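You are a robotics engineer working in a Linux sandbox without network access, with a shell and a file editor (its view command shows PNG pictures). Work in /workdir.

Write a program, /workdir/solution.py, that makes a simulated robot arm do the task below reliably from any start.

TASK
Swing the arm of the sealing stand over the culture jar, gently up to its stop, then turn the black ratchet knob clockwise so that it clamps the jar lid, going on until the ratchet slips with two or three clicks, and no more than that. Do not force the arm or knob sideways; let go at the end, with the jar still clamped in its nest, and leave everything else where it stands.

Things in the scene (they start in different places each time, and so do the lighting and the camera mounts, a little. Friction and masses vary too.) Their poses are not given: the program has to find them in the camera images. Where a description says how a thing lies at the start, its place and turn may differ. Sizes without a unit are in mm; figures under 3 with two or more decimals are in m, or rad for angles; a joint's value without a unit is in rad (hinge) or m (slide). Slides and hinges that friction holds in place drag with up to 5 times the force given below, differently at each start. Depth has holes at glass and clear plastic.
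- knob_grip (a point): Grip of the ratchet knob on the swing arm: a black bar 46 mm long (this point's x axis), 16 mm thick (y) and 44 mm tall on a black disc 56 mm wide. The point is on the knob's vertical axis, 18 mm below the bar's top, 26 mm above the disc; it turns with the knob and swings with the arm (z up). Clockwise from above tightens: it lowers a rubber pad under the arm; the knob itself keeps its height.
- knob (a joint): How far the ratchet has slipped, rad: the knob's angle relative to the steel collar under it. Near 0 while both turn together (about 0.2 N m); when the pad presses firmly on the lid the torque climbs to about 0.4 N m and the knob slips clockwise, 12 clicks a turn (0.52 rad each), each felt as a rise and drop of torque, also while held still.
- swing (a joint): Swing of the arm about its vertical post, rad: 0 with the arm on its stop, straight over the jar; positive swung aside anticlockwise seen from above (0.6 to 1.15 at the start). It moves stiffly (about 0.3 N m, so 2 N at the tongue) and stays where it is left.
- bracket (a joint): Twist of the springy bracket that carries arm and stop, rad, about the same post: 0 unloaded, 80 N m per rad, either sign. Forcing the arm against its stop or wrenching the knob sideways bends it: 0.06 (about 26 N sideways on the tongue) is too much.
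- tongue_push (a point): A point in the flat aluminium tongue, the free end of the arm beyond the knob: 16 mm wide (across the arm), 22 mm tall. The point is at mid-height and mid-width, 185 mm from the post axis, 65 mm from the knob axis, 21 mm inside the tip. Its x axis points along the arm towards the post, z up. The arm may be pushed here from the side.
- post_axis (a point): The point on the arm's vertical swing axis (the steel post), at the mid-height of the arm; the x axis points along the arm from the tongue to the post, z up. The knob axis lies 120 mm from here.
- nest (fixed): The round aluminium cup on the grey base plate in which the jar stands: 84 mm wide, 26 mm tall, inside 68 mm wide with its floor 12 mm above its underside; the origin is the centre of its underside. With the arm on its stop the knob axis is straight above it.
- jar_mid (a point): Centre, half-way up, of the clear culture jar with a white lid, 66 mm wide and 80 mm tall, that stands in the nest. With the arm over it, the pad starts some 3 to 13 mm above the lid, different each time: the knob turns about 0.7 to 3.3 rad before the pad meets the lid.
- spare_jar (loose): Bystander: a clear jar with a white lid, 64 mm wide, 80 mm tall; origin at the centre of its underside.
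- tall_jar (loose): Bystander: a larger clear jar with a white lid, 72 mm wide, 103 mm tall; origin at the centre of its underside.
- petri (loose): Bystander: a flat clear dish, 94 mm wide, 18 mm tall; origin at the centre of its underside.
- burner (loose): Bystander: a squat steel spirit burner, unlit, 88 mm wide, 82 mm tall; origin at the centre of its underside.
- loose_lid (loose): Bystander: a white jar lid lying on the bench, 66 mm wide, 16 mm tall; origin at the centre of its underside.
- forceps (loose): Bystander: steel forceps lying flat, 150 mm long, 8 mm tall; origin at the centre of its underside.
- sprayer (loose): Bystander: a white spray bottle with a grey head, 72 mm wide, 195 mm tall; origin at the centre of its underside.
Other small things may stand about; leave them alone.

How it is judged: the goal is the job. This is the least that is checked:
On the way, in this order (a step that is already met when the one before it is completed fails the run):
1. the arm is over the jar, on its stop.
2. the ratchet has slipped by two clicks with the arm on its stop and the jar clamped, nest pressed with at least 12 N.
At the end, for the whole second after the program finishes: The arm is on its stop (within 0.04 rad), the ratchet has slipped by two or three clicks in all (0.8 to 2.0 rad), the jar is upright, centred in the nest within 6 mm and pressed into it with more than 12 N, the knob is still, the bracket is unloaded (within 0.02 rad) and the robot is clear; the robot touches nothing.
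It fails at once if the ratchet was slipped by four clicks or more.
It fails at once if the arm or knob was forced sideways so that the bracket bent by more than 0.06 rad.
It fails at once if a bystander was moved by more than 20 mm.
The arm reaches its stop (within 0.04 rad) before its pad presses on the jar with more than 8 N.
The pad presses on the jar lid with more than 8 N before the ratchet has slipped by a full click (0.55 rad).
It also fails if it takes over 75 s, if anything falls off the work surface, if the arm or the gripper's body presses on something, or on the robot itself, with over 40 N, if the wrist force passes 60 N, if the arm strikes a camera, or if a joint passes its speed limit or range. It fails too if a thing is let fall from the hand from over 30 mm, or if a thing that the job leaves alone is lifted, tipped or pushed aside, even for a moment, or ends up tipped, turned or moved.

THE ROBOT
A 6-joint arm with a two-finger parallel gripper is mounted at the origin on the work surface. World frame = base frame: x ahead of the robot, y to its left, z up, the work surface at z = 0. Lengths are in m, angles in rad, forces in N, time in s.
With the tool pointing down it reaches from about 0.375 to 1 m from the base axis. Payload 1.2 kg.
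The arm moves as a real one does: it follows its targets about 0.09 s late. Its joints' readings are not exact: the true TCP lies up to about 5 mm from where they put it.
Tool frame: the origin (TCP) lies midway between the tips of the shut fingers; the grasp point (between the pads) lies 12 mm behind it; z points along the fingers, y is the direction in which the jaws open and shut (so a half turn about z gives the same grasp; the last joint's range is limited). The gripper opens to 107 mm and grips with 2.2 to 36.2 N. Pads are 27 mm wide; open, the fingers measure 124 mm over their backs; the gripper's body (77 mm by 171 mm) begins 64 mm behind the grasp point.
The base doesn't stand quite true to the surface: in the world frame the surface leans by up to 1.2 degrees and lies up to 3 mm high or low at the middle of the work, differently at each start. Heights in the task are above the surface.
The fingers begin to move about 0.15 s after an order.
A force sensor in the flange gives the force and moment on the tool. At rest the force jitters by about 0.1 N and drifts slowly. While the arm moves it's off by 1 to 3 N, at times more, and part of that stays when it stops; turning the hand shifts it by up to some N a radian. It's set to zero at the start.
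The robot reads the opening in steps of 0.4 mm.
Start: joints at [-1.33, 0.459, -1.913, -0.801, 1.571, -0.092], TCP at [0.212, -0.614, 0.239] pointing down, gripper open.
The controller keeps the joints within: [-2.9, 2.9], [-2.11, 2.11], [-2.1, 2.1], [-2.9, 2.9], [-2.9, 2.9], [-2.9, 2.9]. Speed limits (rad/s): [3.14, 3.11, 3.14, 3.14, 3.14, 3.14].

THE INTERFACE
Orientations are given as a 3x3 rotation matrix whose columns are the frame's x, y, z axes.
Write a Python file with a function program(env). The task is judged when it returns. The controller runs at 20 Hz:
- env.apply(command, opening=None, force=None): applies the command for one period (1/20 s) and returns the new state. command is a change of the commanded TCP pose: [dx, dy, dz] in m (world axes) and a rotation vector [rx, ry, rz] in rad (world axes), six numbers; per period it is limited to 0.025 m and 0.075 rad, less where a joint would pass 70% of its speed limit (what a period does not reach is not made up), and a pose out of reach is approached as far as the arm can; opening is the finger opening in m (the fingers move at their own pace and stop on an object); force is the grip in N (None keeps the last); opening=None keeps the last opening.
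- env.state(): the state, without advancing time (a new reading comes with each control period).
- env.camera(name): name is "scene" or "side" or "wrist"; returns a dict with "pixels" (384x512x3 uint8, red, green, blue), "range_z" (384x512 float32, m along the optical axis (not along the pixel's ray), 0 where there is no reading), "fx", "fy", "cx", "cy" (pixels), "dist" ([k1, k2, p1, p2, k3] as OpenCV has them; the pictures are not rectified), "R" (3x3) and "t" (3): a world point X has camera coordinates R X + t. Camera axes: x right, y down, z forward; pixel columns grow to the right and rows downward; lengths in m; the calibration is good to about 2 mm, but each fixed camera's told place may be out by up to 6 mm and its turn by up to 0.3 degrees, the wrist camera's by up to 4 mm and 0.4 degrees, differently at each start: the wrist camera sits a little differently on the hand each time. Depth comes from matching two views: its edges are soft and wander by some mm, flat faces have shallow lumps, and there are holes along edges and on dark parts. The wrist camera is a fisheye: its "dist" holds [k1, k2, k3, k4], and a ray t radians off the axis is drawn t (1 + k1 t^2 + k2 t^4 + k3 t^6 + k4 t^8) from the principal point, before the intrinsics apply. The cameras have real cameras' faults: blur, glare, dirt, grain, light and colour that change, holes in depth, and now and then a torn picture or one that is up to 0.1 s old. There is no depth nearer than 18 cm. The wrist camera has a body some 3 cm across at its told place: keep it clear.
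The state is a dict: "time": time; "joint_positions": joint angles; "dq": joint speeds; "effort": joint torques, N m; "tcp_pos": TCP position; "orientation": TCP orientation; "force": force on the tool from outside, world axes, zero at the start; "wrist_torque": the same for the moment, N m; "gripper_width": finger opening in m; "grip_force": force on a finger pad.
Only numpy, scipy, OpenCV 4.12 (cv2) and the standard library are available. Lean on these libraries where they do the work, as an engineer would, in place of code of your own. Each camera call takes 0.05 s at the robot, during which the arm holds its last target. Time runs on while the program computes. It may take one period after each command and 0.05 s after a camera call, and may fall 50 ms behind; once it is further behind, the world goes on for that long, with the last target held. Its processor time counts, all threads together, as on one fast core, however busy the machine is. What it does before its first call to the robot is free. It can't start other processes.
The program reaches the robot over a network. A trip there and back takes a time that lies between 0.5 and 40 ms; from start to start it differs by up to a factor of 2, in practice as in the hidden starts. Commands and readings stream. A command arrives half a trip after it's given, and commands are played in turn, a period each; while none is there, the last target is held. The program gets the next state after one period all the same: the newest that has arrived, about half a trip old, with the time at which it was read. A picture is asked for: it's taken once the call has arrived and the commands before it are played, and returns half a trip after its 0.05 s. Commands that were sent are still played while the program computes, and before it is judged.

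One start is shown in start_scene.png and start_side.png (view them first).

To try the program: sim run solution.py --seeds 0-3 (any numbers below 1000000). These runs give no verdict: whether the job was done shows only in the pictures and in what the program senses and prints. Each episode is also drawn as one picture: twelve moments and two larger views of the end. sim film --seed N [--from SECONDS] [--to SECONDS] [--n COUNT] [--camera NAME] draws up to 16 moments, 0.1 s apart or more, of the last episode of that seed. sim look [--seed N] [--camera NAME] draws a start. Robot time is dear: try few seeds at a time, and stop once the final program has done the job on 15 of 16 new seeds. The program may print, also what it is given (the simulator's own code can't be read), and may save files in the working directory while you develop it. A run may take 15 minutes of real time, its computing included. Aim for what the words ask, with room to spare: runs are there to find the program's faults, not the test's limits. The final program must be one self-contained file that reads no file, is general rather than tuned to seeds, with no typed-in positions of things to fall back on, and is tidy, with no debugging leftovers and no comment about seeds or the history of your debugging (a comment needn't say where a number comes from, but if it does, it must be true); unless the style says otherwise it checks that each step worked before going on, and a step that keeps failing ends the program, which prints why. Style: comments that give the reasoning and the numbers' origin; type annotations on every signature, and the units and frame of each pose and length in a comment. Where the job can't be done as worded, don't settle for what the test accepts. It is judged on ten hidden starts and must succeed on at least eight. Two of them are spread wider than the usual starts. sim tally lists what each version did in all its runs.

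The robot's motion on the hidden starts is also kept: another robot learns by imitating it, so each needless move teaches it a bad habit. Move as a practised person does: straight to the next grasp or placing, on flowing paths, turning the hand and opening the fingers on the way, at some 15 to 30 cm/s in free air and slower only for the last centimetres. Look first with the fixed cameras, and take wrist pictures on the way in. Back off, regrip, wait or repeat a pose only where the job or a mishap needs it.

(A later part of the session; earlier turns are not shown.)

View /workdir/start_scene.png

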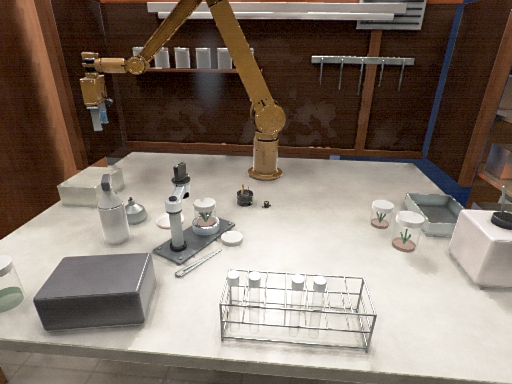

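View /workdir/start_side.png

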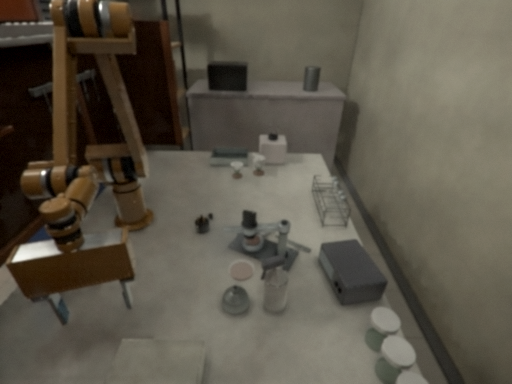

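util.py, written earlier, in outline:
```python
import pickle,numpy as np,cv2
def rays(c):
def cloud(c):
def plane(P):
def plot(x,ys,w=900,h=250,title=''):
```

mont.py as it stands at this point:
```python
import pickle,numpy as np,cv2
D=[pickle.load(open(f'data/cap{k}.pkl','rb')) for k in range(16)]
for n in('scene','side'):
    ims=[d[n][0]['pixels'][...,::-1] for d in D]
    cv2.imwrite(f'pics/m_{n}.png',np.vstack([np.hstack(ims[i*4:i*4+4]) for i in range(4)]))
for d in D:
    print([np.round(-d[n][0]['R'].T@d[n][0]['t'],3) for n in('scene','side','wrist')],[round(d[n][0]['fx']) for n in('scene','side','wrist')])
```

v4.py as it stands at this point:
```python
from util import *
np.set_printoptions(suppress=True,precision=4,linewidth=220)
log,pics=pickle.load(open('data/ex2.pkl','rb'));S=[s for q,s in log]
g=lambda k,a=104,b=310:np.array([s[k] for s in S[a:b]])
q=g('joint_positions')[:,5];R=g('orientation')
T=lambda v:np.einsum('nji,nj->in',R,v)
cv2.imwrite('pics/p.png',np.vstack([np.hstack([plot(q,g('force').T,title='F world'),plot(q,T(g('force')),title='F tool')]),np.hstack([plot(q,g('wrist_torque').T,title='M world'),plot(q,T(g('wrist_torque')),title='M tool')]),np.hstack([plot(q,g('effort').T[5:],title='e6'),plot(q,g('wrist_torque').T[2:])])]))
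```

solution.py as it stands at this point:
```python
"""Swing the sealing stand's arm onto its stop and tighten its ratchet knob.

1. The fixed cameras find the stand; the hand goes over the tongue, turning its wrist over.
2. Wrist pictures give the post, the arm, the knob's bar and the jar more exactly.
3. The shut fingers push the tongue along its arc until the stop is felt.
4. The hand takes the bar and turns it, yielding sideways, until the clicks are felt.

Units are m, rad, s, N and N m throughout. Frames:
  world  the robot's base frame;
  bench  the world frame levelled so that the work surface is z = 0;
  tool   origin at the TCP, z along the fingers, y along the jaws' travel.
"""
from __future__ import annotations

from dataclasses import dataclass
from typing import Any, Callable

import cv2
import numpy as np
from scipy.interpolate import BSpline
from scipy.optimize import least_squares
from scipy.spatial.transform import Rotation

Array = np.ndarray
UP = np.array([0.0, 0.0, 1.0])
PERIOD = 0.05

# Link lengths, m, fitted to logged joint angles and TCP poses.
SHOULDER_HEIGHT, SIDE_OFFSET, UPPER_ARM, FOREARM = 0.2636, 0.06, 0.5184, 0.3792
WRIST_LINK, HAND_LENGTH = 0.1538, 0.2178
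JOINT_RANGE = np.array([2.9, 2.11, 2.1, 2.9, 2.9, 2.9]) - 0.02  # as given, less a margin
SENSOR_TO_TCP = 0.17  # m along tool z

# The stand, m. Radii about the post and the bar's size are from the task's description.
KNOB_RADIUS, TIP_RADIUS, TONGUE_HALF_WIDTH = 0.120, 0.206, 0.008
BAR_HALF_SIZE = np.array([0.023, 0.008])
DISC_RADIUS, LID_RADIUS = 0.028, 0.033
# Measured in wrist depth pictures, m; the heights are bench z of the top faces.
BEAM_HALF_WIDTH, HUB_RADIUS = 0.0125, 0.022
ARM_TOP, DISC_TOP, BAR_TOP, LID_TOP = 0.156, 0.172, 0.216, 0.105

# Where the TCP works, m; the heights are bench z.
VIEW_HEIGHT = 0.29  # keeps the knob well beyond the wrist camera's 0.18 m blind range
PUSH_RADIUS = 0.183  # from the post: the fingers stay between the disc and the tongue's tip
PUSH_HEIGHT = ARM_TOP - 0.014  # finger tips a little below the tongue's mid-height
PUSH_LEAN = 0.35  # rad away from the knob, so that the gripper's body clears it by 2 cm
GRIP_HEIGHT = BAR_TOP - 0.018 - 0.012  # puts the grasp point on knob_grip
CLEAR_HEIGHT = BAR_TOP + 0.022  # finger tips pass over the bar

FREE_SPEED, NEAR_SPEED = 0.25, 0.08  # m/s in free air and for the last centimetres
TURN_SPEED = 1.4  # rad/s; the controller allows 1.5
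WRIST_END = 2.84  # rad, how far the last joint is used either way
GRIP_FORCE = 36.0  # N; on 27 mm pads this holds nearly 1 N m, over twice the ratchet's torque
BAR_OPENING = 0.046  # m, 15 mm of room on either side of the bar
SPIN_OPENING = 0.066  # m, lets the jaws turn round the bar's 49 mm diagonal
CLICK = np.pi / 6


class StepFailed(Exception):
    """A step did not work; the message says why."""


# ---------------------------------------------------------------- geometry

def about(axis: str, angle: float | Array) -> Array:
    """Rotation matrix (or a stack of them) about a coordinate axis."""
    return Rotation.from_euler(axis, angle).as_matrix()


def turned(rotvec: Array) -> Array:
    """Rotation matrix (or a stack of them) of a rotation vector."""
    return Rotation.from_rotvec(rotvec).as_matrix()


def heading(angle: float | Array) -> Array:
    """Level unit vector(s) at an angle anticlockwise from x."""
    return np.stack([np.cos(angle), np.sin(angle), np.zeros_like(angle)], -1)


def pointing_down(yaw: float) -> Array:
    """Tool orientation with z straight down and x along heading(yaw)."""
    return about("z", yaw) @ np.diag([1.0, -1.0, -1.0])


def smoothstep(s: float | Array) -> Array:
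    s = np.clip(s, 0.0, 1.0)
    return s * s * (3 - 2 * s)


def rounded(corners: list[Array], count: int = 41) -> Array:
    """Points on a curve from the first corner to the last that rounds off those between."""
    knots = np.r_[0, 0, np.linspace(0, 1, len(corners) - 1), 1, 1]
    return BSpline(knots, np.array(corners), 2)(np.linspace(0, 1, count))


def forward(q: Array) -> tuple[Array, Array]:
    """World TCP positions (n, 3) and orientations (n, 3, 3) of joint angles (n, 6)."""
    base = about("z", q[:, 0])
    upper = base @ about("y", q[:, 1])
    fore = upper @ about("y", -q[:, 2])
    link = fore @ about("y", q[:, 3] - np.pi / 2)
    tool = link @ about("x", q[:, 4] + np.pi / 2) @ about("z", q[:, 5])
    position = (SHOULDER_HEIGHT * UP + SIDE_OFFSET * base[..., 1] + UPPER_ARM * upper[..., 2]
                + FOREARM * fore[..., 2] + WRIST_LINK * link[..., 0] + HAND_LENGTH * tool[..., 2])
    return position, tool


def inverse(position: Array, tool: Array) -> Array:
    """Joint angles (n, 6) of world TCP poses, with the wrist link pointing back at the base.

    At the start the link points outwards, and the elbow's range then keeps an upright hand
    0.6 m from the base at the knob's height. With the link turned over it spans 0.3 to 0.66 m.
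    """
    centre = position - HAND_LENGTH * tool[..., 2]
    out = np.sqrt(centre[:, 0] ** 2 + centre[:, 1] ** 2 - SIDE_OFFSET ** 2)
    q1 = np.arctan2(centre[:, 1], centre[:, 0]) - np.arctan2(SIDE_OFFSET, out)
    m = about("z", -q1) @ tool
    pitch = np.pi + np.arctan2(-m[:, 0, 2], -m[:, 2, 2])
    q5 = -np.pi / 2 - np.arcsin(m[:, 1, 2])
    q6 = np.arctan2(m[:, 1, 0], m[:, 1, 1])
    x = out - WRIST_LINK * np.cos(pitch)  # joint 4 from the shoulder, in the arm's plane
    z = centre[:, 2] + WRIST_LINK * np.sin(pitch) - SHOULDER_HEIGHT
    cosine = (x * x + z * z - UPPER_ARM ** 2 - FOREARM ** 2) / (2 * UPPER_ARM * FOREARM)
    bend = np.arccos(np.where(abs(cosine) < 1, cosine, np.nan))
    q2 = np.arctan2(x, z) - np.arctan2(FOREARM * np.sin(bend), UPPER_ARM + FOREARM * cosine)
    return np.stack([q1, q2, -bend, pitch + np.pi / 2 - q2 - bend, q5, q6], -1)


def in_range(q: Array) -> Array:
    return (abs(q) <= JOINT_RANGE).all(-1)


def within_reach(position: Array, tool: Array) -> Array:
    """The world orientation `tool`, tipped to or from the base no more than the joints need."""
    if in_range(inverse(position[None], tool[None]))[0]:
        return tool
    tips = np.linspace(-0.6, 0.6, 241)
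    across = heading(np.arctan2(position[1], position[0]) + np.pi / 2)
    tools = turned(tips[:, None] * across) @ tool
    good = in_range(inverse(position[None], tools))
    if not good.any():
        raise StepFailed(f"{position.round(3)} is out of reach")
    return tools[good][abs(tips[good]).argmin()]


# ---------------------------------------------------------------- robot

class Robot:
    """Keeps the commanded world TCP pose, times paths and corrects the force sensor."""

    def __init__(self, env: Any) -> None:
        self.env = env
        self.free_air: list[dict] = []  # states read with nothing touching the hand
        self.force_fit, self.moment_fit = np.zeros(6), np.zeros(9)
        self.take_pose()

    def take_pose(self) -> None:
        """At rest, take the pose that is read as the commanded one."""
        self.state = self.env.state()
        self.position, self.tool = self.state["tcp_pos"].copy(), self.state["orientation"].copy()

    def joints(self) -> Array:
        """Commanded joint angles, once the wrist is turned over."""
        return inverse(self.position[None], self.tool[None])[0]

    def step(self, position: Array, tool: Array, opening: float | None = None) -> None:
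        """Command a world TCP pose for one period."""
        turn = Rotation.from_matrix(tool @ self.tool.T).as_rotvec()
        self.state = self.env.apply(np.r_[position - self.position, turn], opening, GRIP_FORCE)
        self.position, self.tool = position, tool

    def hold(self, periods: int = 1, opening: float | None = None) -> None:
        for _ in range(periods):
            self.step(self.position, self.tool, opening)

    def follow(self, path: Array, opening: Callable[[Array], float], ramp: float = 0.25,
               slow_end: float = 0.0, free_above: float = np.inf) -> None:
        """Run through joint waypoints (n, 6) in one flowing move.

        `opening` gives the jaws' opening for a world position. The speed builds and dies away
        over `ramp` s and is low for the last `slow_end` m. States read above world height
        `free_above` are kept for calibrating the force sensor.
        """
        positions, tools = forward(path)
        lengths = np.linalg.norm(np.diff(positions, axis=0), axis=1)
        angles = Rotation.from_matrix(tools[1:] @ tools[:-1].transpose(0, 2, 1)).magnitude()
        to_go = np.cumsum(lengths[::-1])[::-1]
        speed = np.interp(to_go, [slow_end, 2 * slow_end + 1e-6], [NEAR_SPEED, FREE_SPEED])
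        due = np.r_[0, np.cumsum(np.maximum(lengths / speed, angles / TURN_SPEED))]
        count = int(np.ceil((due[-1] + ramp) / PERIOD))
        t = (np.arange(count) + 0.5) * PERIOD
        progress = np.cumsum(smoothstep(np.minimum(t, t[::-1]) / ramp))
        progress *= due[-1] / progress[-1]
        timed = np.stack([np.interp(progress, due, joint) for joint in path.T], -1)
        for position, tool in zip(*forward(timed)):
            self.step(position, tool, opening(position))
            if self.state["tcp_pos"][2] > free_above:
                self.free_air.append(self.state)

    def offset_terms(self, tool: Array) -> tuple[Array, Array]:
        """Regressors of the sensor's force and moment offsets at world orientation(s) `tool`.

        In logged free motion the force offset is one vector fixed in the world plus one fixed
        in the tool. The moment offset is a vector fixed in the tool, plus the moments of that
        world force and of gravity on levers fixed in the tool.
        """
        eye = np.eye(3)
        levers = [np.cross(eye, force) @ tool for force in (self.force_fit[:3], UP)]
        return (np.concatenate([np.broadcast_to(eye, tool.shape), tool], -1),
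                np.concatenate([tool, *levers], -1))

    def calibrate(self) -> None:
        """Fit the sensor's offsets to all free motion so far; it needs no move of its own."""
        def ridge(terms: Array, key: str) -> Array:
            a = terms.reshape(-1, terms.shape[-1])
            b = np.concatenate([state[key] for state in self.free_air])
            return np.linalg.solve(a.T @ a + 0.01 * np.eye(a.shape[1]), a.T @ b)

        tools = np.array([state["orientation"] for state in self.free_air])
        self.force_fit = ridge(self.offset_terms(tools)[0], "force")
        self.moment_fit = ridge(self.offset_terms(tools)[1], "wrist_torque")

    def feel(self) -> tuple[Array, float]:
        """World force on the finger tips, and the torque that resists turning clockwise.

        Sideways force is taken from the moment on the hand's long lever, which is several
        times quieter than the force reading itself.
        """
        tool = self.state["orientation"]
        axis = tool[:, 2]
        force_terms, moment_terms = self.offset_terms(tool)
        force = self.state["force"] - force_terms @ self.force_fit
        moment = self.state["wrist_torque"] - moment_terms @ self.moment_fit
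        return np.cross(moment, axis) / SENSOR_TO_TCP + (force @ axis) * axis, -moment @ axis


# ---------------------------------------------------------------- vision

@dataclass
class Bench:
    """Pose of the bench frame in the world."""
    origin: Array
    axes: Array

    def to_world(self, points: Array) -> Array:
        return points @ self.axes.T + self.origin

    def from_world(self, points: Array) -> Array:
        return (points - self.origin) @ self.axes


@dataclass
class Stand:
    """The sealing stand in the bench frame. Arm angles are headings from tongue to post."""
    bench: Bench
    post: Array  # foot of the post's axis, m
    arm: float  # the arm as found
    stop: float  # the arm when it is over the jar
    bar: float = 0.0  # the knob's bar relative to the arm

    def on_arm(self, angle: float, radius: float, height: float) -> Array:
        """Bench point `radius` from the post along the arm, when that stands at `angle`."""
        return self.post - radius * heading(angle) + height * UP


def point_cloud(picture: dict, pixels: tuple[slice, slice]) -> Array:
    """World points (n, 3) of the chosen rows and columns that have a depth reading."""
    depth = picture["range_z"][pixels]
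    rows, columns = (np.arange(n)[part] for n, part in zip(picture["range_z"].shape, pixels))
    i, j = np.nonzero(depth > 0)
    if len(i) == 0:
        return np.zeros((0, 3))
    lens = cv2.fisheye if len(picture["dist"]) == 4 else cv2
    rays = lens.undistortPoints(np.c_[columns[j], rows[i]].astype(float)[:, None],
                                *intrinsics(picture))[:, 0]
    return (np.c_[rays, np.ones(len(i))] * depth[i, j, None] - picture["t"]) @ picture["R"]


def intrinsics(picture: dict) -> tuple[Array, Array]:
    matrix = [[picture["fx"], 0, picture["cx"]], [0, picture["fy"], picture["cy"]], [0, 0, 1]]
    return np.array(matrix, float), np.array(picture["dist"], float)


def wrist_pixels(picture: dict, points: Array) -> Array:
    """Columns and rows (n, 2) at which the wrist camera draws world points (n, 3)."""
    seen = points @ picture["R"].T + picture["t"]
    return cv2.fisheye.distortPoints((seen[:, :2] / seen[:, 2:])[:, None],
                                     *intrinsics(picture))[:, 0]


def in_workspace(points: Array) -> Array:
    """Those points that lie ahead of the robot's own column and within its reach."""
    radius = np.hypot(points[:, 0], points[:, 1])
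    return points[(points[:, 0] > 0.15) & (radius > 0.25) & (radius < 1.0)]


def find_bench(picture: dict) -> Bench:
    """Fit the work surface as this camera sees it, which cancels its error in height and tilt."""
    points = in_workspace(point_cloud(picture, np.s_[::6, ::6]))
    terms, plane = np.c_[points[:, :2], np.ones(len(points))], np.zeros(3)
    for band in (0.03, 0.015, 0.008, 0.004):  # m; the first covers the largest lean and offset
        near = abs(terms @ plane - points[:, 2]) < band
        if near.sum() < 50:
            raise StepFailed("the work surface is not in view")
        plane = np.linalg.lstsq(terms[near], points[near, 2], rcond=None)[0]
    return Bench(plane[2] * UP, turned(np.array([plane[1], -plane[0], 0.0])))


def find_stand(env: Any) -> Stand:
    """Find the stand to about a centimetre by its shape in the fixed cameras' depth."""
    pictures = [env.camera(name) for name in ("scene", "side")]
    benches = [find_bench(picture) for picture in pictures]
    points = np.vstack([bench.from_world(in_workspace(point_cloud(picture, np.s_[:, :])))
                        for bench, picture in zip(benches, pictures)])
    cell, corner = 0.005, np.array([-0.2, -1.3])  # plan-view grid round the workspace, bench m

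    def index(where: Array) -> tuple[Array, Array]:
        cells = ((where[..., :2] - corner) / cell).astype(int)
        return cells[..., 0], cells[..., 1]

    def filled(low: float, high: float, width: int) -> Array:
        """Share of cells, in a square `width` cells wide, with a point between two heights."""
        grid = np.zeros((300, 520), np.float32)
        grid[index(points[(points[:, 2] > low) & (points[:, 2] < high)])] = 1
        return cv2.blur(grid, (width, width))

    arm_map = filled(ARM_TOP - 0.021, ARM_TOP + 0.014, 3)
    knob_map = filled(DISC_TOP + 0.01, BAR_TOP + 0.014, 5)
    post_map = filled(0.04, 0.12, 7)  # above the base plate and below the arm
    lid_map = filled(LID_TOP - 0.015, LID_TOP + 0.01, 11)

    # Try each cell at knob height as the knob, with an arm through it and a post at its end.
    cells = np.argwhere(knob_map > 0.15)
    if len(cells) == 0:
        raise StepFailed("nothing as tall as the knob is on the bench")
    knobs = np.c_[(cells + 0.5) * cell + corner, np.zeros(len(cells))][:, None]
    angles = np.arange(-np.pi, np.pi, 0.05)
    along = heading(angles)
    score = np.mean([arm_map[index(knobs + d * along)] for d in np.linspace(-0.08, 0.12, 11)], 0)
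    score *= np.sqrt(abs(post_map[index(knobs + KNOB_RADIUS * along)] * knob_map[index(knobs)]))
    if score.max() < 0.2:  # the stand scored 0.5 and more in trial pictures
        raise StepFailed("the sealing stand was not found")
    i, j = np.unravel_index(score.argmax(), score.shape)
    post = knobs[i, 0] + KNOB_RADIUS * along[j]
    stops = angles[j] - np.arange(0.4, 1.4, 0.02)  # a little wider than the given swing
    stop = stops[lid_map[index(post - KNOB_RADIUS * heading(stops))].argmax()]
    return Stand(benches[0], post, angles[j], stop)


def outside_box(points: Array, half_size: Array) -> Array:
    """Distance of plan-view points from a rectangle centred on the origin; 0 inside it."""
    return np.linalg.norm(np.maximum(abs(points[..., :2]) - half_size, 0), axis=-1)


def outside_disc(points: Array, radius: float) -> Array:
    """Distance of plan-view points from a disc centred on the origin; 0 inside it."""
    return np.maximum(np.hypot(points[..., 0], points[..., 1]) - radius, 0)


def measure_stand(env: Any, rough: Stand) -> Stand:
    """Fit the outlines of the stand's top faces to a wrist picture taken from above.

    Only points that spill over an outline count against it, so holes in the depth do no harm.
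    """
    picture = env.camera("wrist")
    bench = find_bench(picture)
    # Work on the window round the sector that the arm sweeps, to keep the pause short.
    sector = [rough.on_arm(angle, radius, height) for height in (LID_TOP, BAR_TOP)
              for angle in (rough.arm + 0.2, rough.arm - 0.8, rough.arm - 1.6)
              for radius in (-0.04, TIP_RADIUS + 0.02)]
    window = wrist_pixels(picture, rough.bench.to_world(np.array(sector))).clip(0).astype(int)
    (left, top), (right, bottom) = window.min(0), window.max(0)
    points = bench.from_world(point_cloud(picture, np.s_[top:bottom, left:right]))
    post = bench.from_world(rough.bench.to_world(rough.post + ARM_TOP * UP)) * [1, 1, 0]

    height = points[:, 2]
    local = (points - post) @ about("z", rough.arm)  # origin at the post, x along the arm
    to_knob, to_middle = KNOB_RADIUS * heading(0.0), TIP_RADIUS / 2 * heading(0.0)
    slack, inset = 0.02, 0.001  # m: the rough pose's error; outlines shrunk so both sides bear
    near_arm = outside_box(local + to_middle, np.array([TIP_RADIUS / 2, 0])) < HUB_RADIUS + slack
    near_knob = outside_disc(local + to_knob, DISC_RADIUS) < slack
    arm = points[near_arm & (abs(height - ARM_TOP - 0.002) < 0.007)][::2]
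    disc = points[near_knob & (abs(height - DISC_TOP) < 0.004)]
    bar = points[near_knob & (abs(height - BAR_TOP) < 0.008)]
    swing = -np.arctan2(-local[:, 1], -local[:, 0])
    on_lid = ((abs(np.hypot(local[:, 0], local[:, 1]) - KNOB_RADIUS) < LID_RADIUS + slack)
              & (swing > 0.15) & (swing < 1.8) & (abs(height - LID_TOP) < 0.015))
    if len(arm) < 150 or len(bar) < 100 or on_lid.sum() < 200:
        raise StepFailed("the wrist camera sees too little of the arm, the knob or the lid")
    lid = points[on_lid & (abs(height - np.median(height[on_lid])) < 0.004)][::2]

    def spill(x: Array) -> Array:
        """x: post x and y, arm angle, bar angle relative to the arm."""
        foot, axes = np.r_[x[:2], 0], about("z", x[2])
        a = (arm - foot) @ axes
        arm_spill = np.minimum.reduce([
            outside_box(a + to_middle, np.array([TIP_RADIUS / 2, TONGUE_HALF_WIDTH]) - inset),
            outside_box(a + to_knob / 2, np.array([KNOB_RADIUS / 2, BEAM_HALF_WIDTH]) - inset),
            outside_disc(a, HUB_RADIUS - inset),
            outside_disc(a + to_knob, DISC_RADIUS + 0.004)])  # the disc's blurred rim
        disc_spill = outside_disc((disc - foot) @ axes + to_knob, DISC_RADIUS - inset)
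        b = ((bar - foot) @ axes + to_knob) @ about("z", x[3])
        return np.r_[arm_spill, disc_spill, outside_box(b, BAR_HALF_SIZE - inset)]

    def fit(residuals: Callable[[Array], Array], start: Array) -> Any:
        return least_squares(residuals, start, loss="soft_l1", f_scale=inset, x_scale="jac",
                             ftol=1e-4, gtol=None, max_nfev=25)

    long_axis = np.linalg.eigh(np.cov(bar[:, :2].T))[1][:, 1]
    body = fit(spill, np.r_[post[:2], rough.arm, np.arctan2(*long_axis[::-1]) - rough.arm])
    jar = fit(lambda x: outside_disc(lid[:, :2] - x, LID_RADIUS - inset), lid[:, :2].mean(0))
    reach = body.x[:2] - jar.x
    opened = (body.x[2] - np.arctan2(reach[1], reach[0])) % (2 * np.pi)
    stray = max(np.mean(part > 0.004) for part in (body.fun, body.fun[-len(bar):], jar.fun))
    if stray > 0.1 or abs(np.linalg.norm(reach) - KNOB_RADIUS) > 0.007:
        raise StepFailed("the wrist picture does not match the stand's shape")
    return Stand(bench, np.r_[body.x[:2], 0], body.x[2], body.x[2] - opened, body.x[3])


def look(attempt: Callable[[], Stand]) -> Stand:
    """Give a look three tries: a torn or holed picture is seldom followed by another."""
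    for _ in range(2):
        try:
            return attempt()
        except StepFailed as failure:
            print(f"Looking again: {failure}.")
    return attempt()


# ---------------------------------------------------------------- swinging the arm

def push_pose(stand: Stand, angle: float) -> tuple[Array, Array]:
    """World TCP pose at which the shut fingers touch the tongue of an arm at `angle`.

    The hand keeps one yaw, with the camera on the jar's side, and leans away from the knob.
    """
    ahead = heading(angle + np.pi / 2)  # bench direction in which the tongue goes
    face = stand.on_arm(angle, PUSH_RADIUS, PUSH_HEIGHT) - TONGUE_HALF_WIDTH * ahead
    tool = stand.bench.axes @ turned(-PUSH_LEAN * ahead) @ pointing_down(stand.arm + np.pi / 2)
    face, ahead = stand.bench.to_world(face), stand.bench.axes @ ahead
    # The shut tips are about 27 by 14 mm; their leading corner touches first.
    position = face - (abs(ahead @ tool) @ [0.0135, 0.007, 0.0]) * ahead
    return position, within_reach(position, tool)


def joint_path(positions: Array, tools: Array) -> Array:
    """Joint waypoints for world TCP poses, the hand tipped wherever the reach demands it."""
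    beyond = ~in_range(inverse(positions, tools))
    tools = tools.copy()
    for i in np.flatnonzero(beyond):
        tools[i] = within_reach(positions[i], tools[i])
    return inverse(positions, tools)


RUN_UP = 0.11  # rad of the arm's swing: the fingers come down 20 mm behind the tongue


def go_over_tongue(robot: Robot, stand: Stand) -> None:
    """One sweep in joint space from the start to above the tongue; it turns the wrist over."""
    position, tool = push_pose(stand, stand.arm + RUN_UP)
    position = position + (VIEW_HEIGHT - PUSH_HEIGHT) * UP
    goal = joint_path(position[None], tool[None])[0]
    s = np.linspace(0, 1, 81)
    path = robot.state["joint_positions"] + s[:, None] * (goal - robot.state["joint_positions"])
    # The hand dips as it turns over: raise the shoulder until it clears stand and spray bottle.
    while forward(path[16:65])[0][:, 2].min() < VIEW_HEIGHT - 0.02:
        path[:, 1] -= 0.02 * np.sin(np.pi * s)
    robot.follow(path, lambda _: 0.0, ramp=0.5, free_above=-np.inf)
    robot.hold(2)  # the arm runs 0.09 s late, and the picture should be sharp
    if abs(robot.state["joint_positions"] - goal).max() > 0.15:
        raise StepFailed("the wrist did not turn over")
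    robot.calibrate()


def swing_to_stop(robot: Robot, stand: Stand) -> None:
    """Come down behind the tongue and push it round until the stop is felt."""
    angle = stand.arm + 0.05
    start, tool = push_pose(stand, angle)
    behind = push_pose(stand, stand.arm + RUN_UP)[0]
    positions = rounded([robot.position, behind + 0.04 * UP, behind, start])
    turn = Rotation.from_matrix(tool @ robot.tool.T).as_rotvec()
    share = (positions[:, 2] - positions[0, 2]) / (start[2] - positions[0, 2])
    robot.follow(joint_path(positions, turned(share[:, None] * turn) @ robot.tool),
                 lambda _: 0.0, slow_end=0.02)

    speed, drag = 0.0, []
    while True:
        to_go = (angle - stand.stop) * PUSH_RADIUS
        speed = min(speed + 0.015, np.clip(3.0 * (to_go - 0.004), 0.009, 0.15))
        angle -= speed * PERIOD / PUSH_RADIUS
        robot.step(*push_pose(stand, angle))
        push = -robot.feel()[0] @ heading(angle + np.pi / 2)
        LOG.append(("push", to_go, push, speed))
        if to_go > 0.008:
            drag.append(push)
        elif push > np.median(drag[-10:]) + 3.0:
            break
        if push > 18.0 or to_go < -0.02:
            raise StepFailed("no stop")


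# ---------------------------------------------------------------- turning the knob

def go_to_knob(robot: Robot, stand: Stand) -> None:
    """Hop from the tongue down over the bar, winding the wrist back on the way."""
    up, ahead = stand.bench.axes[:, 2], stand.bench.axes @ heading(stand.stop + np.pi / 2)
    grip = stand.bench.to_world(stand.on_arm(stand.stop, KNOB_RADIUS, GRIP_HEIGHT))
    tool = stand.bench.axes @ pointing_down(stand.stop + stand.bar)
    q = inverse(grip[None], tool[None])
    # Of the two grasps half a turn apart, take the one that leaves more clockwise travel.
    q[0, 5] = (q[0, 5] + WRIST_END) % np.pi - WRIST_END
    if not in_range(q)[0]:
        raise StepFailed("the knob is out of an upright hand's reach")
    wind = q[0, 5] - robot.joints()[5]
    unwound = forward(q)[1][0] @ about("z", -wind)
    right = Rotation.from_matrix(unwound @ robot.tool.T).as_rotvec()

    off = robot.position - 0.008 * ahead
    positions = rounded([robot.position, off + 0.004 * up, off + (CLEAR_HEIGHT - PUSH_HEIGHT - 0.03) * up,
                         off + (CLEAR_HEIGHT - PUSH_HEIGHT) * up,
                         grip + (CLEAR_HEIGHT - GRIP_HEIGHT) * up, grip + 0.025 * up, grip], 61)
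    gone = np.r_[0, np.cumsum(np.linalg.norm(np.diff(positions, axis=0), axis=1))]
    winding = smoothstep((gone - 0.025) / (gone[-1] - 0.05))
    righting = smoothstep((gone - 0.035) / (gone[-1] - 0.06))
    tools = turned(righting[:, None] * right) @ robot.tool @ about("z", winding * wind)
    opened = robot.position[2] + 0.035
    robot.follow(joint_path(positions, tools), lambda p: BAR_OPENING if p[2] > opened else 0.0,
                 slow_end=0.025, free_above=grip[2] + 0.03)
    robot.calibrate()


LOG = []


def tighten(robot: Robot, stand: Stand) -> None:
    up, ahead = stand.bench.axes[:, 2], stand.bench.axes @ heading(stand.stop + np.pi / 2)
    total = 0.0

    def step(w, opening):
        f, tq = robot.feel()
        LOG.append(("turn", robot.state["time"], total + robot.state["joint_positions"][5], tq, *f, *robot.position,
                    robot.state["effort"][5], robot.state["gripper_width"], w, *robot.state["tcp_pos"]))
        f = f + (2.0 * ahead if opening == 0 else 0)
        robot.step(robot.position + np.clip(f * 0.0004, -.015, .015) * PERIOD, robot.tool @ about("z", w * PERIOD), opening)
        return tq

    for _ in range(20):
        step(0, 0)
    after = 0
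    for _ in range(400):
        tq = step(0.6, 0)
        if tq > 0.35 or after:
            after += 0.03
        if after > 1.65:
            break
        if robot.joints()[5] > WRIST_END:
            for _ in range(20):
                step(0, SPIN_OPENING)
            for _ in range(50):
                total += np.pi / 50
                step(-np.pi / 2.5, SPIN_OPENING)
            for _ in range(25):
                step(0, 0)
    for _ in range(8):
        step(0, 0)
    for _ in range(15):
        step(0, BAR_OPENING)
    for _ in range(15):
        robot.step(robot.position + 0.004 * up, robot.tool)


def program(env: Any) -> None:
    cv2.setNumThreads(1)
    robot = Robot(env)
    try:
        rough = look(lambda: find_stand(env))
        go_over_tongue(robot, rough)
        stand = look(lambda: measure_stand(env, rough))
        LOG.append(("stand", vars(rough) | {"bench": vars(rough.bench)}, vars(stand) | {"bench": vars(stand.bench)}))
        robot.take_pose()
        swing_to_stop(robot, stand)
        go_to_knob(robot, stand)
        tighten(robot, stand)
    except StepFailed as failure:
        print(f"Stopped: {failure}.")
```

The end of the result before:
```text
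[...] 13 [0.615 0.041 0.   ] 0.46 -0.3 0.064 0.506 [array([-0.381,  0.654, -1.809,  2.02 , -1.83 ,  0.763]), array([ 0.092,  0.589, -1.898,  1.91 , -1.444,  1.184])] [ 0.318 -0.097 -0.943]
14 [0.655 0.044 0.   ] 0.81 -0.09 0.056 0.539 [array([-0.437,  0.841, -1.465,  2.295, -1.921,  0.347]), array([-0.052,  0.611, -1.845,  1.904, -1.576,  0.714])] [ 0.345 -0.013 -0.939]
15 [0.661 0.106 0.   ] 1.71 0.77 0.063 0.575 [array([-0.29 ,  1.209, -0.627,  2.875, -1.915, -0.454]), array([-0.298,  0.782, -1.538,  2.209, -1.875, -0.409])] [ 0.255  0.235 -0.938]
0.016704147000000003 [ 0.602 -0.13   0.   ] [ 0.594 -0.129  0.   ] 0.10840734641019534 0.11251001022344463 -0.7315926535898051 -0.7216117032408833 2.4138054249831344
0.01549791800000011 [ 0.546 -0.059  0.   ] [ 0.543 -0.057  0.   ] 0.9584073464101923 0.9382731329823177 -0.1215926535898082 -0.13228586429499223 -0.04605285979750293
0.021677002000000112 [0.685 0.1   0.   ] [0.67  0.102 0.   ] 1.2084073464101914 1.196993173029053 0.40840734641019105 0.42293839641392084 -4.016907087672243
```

```bash
cd /workdir; cat > off2.py <<'E'
import pickle,numpy as np,solution as S
np.set_printoptions(suppress=True,precision=3,linewidth=200)
class E:
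    def __init__(s,d): s.d=d
    def camera(s,n): return s.d[n][0]
for k in range(16):
    d=pickle.load(open(f'data/cap{k}.pkl','rb'));r=S.find_stand(E(d))
    P=r.bench.from_world(S.point_cloud(d['scene'][0],np.s_[:,:]));m=(P[:,0]>.4)&(P[:,0]<.8)&(P[:,1]<-.28)&(P[:,1]>-.55)&(P[:,2]>.17)&(P[:,2]<.25)
    t=r.on_arm(r.arm+.11,.19,0);print(k,r.post[:2],round(r.stop,2),t[:2],np.median(P[m],0),P[m,2].max().round(3),np.linalg.norm(P[m,:2]-t[:2],axis=1).min().round(3))
E
python3 off2.py
python3 - <<'E'
s=open('solution.py').read()
s=s.replace("PUSH_LEAN = 0.35  # rad away from the knob, so that the gripper's body clears it by 2 cm","PUSH_LEAN = 0.22  # rad away from the knob: the gripper's body clears it and a 195 mm bottle by 1 cm")
s=s.replace("pointing_down(stand.arm + np.pi / 2)\n","pointing_down(stand.arm + np.pi)\n").replace("with the camera on the jar's side, and leans","square to the arm as it was found, and leans")
s=s.replace("""    position = position + (VIEW_HEIGHT - PUSH_HEIGHT) * UP
""","""    position = position + (VIEW_HEIGHT - PUSH_HEIGHT) * UP
    # A quarter turn short of the pushing yaw, the camera hangs between the arm and the jar.
    tool = tool @ about("z", np.pi / 2)
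""")
open('solution.py','w').write(s)
E
cat solution.py tail.py > dbg.py; sim run dbg.py --seeds 0-1
cat > pl.py <<'E'
from util import *
import sys
rows=[]
for t in sys.argv[1:]:
    d=pickle.load(open(f'data/run_{t}.pkl','rb'));g=lambda n:np.array([l[1:] for l in d['LOG'] if l[0]==n]).T
    p=g('push');r=[plot(-p[0]*1000,[p[1],p[2]*20],title=t+' push')];T=g('turn')
    if len(T):
        r+=[plot(T[1],[T[2],T[9]],title='tq vs angle'),plot(T[0],T[3:6],title='F'),plot(T[0],[T[2],T[9],T[10]*5],title='tq, e6,width')]
        r+=[plot(T[0],(T[6:9]-T[6:9,:1])*1000,title='pos'),plot(np.arange(len(p[0]))*.05,[p[1],p[2]*20])]
    else: r*=2
    rows+=[np.hstack(r[i:i+2]) for i in range(0,len(r),2)]
cv2.imwrite('pics/p.png',np.vstack(rows))
E
python3 pl.py $(ls -t data | grep run_ | head -2 | cut -c5-9)
```

View /workdir/pics/p.png

```text
0 [ 0.546 -0.064] -0.12 [ 0.455 -0.231] [ 0.618 -0.4    0.187] 0.198 0.199
1 [ 0.606 -0.129] -0.66 [ 0.423 -0.179] [ 0.556 -0.365  0.187] 0.197 0.205
2 [ 0.621 -0.018] 0.05 [ 0.522 -0.18 ] [ 0.581 -0.395  0.191] 0.198 0.21
3 [ 0.596 -0.103] 0.09 [ 0.497 -0.265] [ 0.566 -0.365  0.188] 0.198 0.102
4 [0.686 0.092] 0.48 [ 0.629 -0.089] [ 0.594 -0.38   0.187] 0.196 0.284
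5 [ 0.65  -0.008] -0.67 [ 0.469 -0.067] [ 0.615 -0.411  0.19 ] 0.197 0.362
6 [ 0.619 -0.034] -0.12 [ 0.47  -0.152] [ 0.642 -0.357  0.191] 0.196 0.253
7 [0.618 0.035] -0.39 [ 0.453 -0.059] [ 0.559 -0.358  0.188] 0.197 0.306
8 [0.62  0.105] 0.08 [ 0.497 -0.04 ] [ 0.577 -0.435  0.185] 0.196 0.395
9 [ 0.674 -0.089] -0.21 [ 0.544 -0.228] [ 0.624 -0.349  0.192] 0.198 0.133
10 [0.665 0.121] -0.22 [0.505 0.018] [ 0.596 -0.394  0.187] 0.198 0.402
11 [0.696 0.07 ] 0.57 [ 0.63  -0.108] [ 0.578 -0.407  0.188] 0.197 0.292
12 [ 0.589 -0.094] -0.25 [ 0.459 -0.233] [ 0.562 -0.431  0.186] 0.196 0.197
13 [0.615 0.041] -0.3 [ 0.455 -0.062] [ 0.576 -0.39   0.187] 0.198 0.333
14 [0.655 0.044] -0.09 [ 0.54  -0.107] [ 0.58  -0.422  0.186] 0.196 0.308
15 [0.661 0.106] 0.77 [ 0.708 -0.078] [ 0.611 -0.392  0.187] 0.198 0.317
seed 0: ran (27.54 s)
  peaks (forces smoothed over 0.04 s; joint_speed as a share of its limit): {'wrist_N': 8.96, 'joint_speed': 0.55}
  printed:
    tag 41968
seed 1: ran (21.8 s)
  peaks (forces smoothed over 0.04 s; joint_speed as a share of its limit): {'wrist_N': 9.97, 'joint_speed': 0.47}
  printed:
    tag 70413
seed 0 drawn, picture: /workdir/pics/film_22_0.png
seed 1 drawn, picture: /workdir/pics/film_22_1.png
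2 run
```

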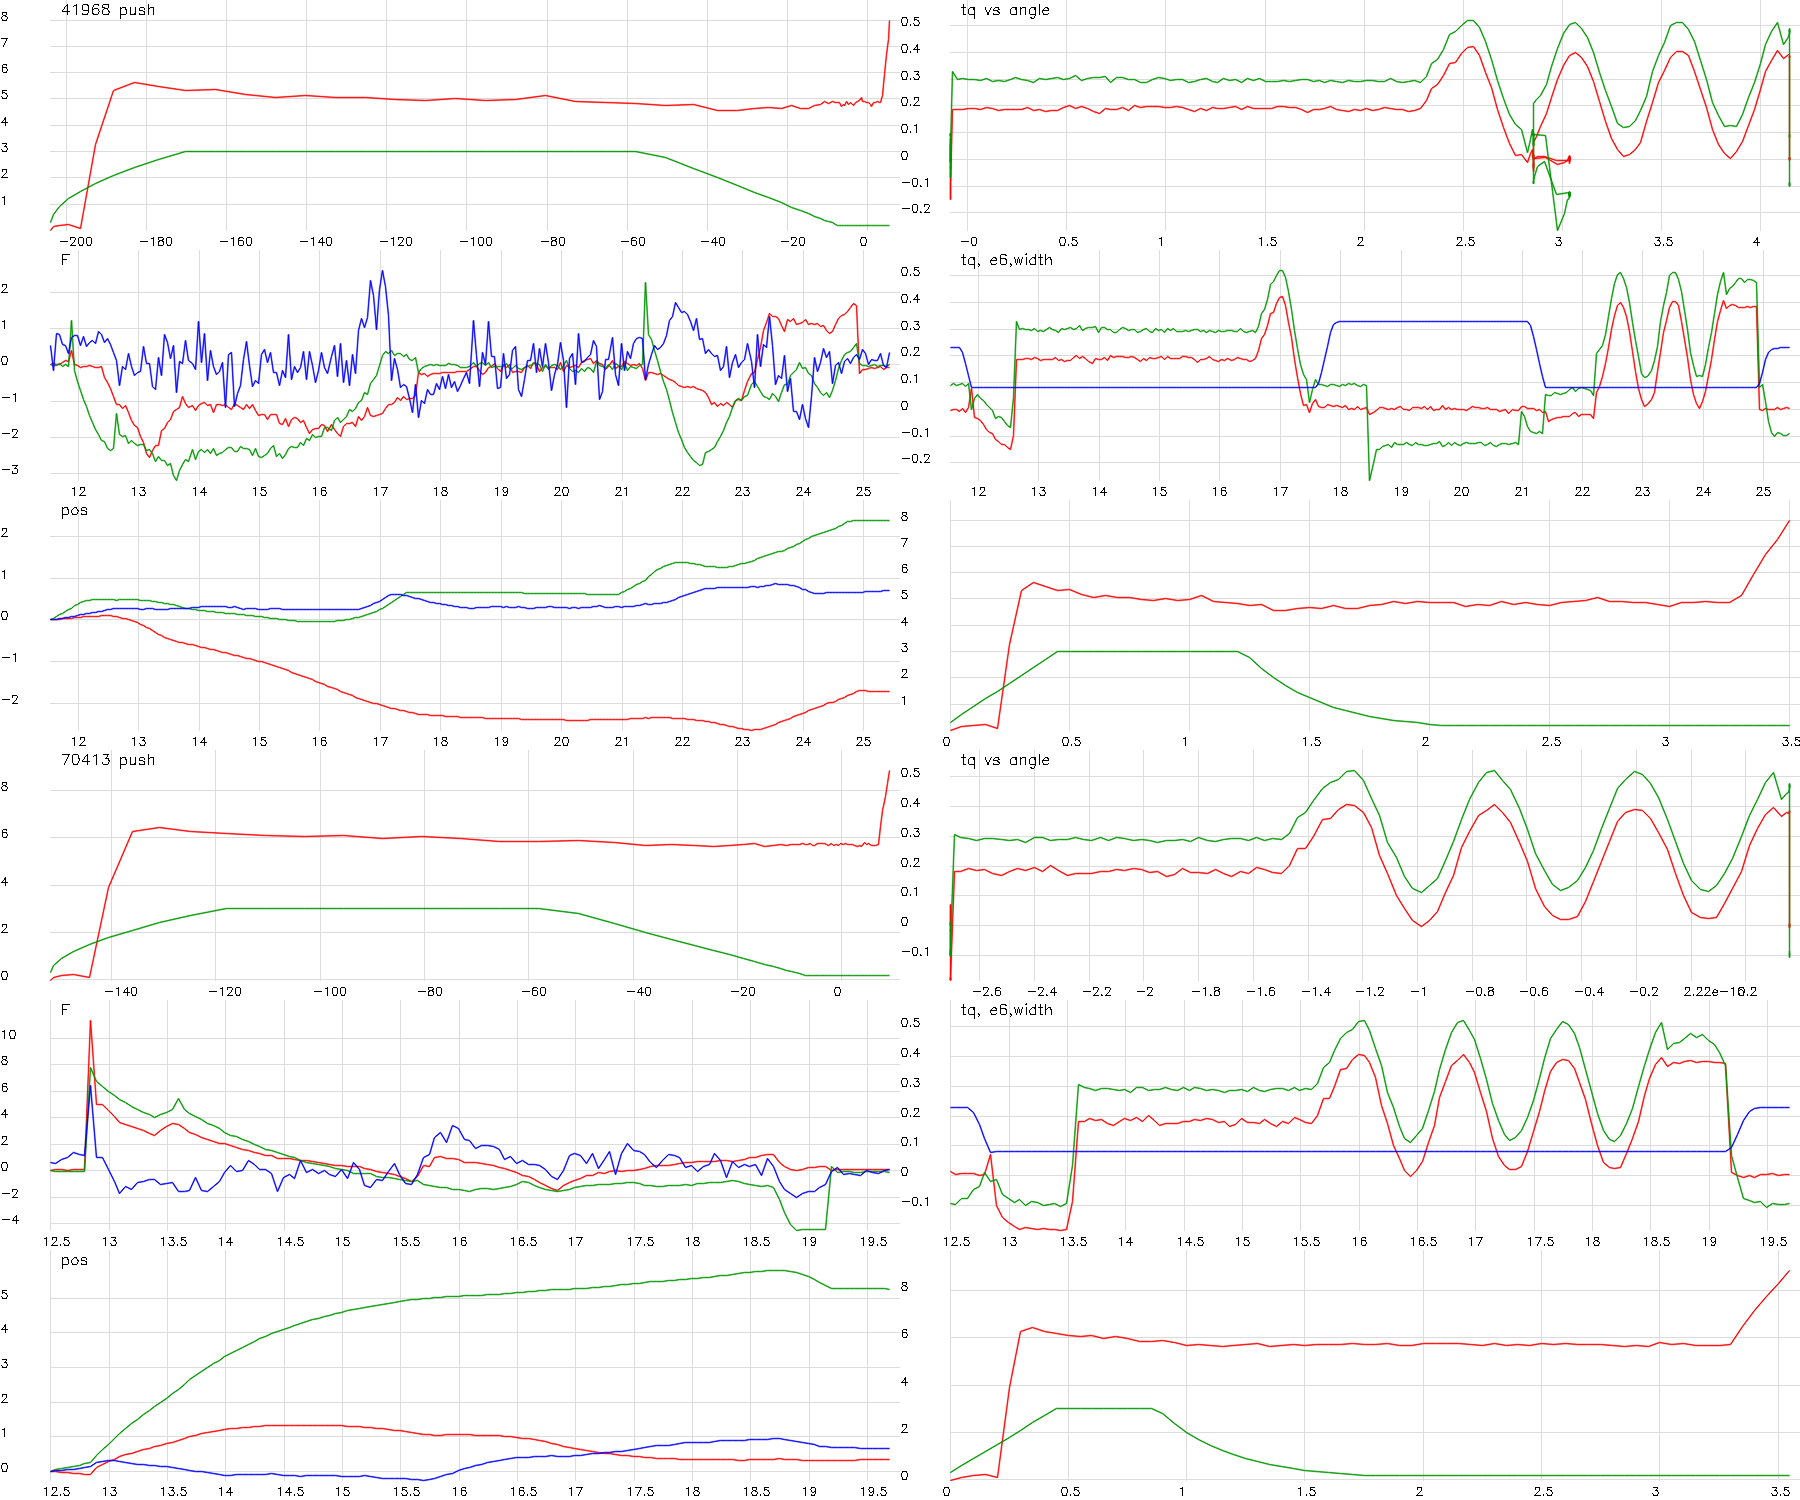

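View /workdir/pics/film_22_1.png

```bash
cd /workdir; cat > mo.py <<'E'
from util import *
import sys,solution as S
from scipy.spatial.transform import Rotation as Ro
rows=[]
for t in sys.argv[1:]:
    d=pickle.load(open(f'data/run_{t}.pkl','rb'));L=[l[2] for l in d['log']];g=lambda k:np.array([s[k] for s in L]);T=g('time');c=np.array([l[0] for l in d['log']])
    class E: state=lambda s:L[0]
    r=S.Robot(E());r.free_air=L[:80];r.calibrate();A=[];B=[]
    for s in L:
        r.state=s;A.append(r.feel()[0]);B.append(s['force']-r.offset_terms(s['orientation'])[0]@r.force_fit)
    A=np.array(A);B=np.array(B);print('lever',S.SENSOR_TO_TCP*(A[:,:2]**2).sum()/(A*B)[:,:2].sum(),'gaps',[(round(a,2),round(b,2)) for a,b in zip(T,np.diff(T)) if b>.08],T[0])
    rows.append(np.hstack([plot(T,g('dq').T,title=t+' dq'),plot(T,[np.linalg.norm(c[:,:3],axis=1)*20,np.linalg.norm(c[:,3:],axis=1)*2,g('tcp_pos')[:,2],g('gripper_width')],title='v, w/10, z, width')]))
    rows.append(np.hstack([plot(T,g('joint_positions').T,title='q'),plot(T,A.T,title='F')]))
cv2.imwrite('pics/p.png',np.vstack(rows))
E
python3 mo.py 41968 70413
```

View /workdir/pics/p.png

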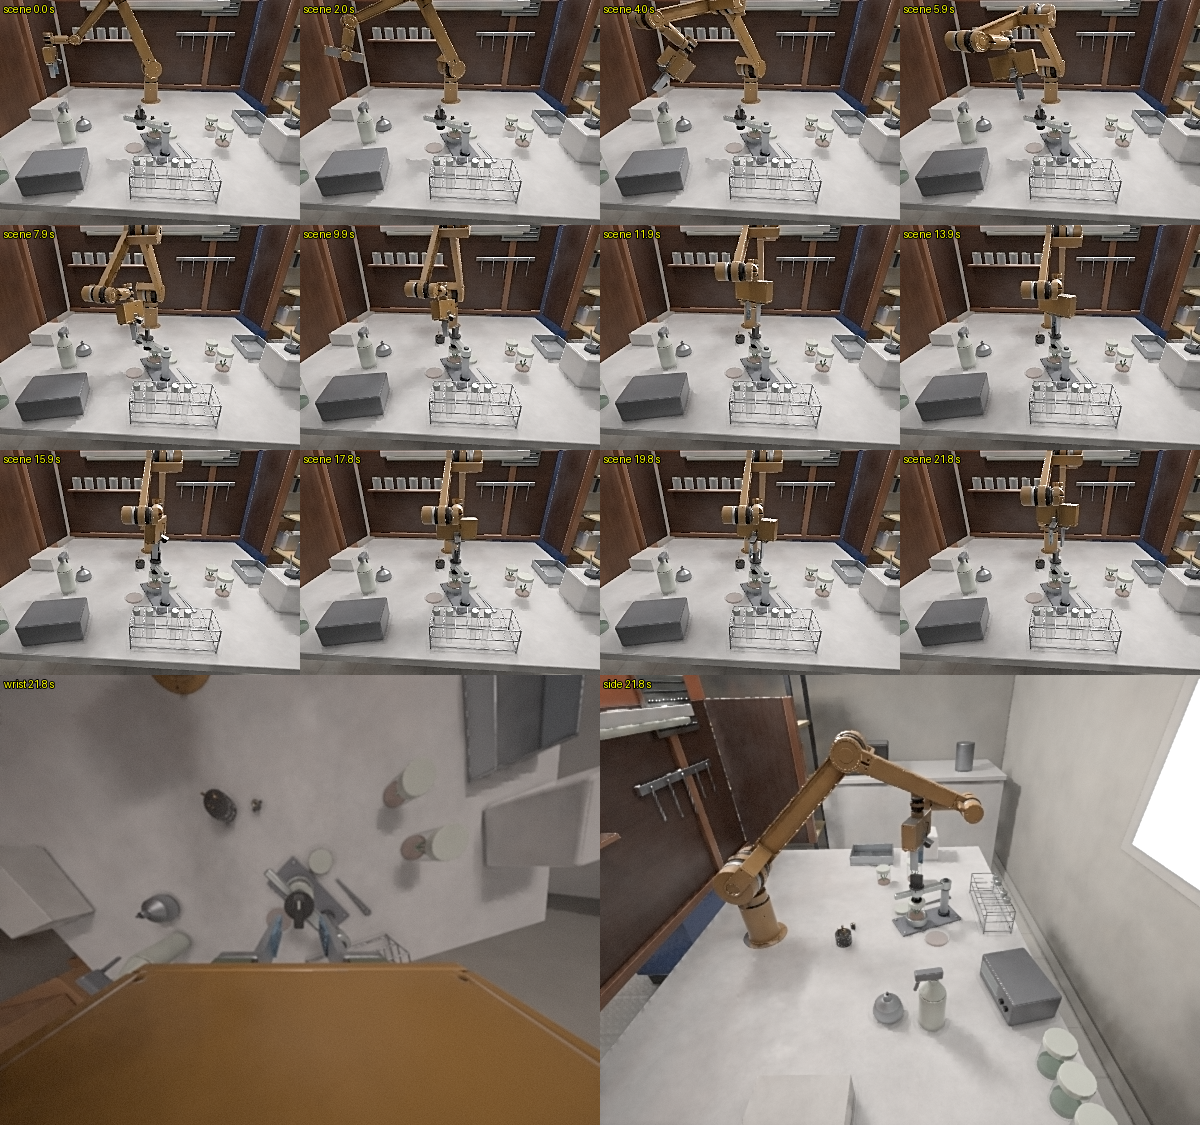

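```text
lever 0.1616868746164914 gaps [(np.float64(4.72), np.float64(0.12))] 0.1667
lever 0.17820811840763778 gaps [(np.float64(5.38), np.float64(0.12))] 0.175
```

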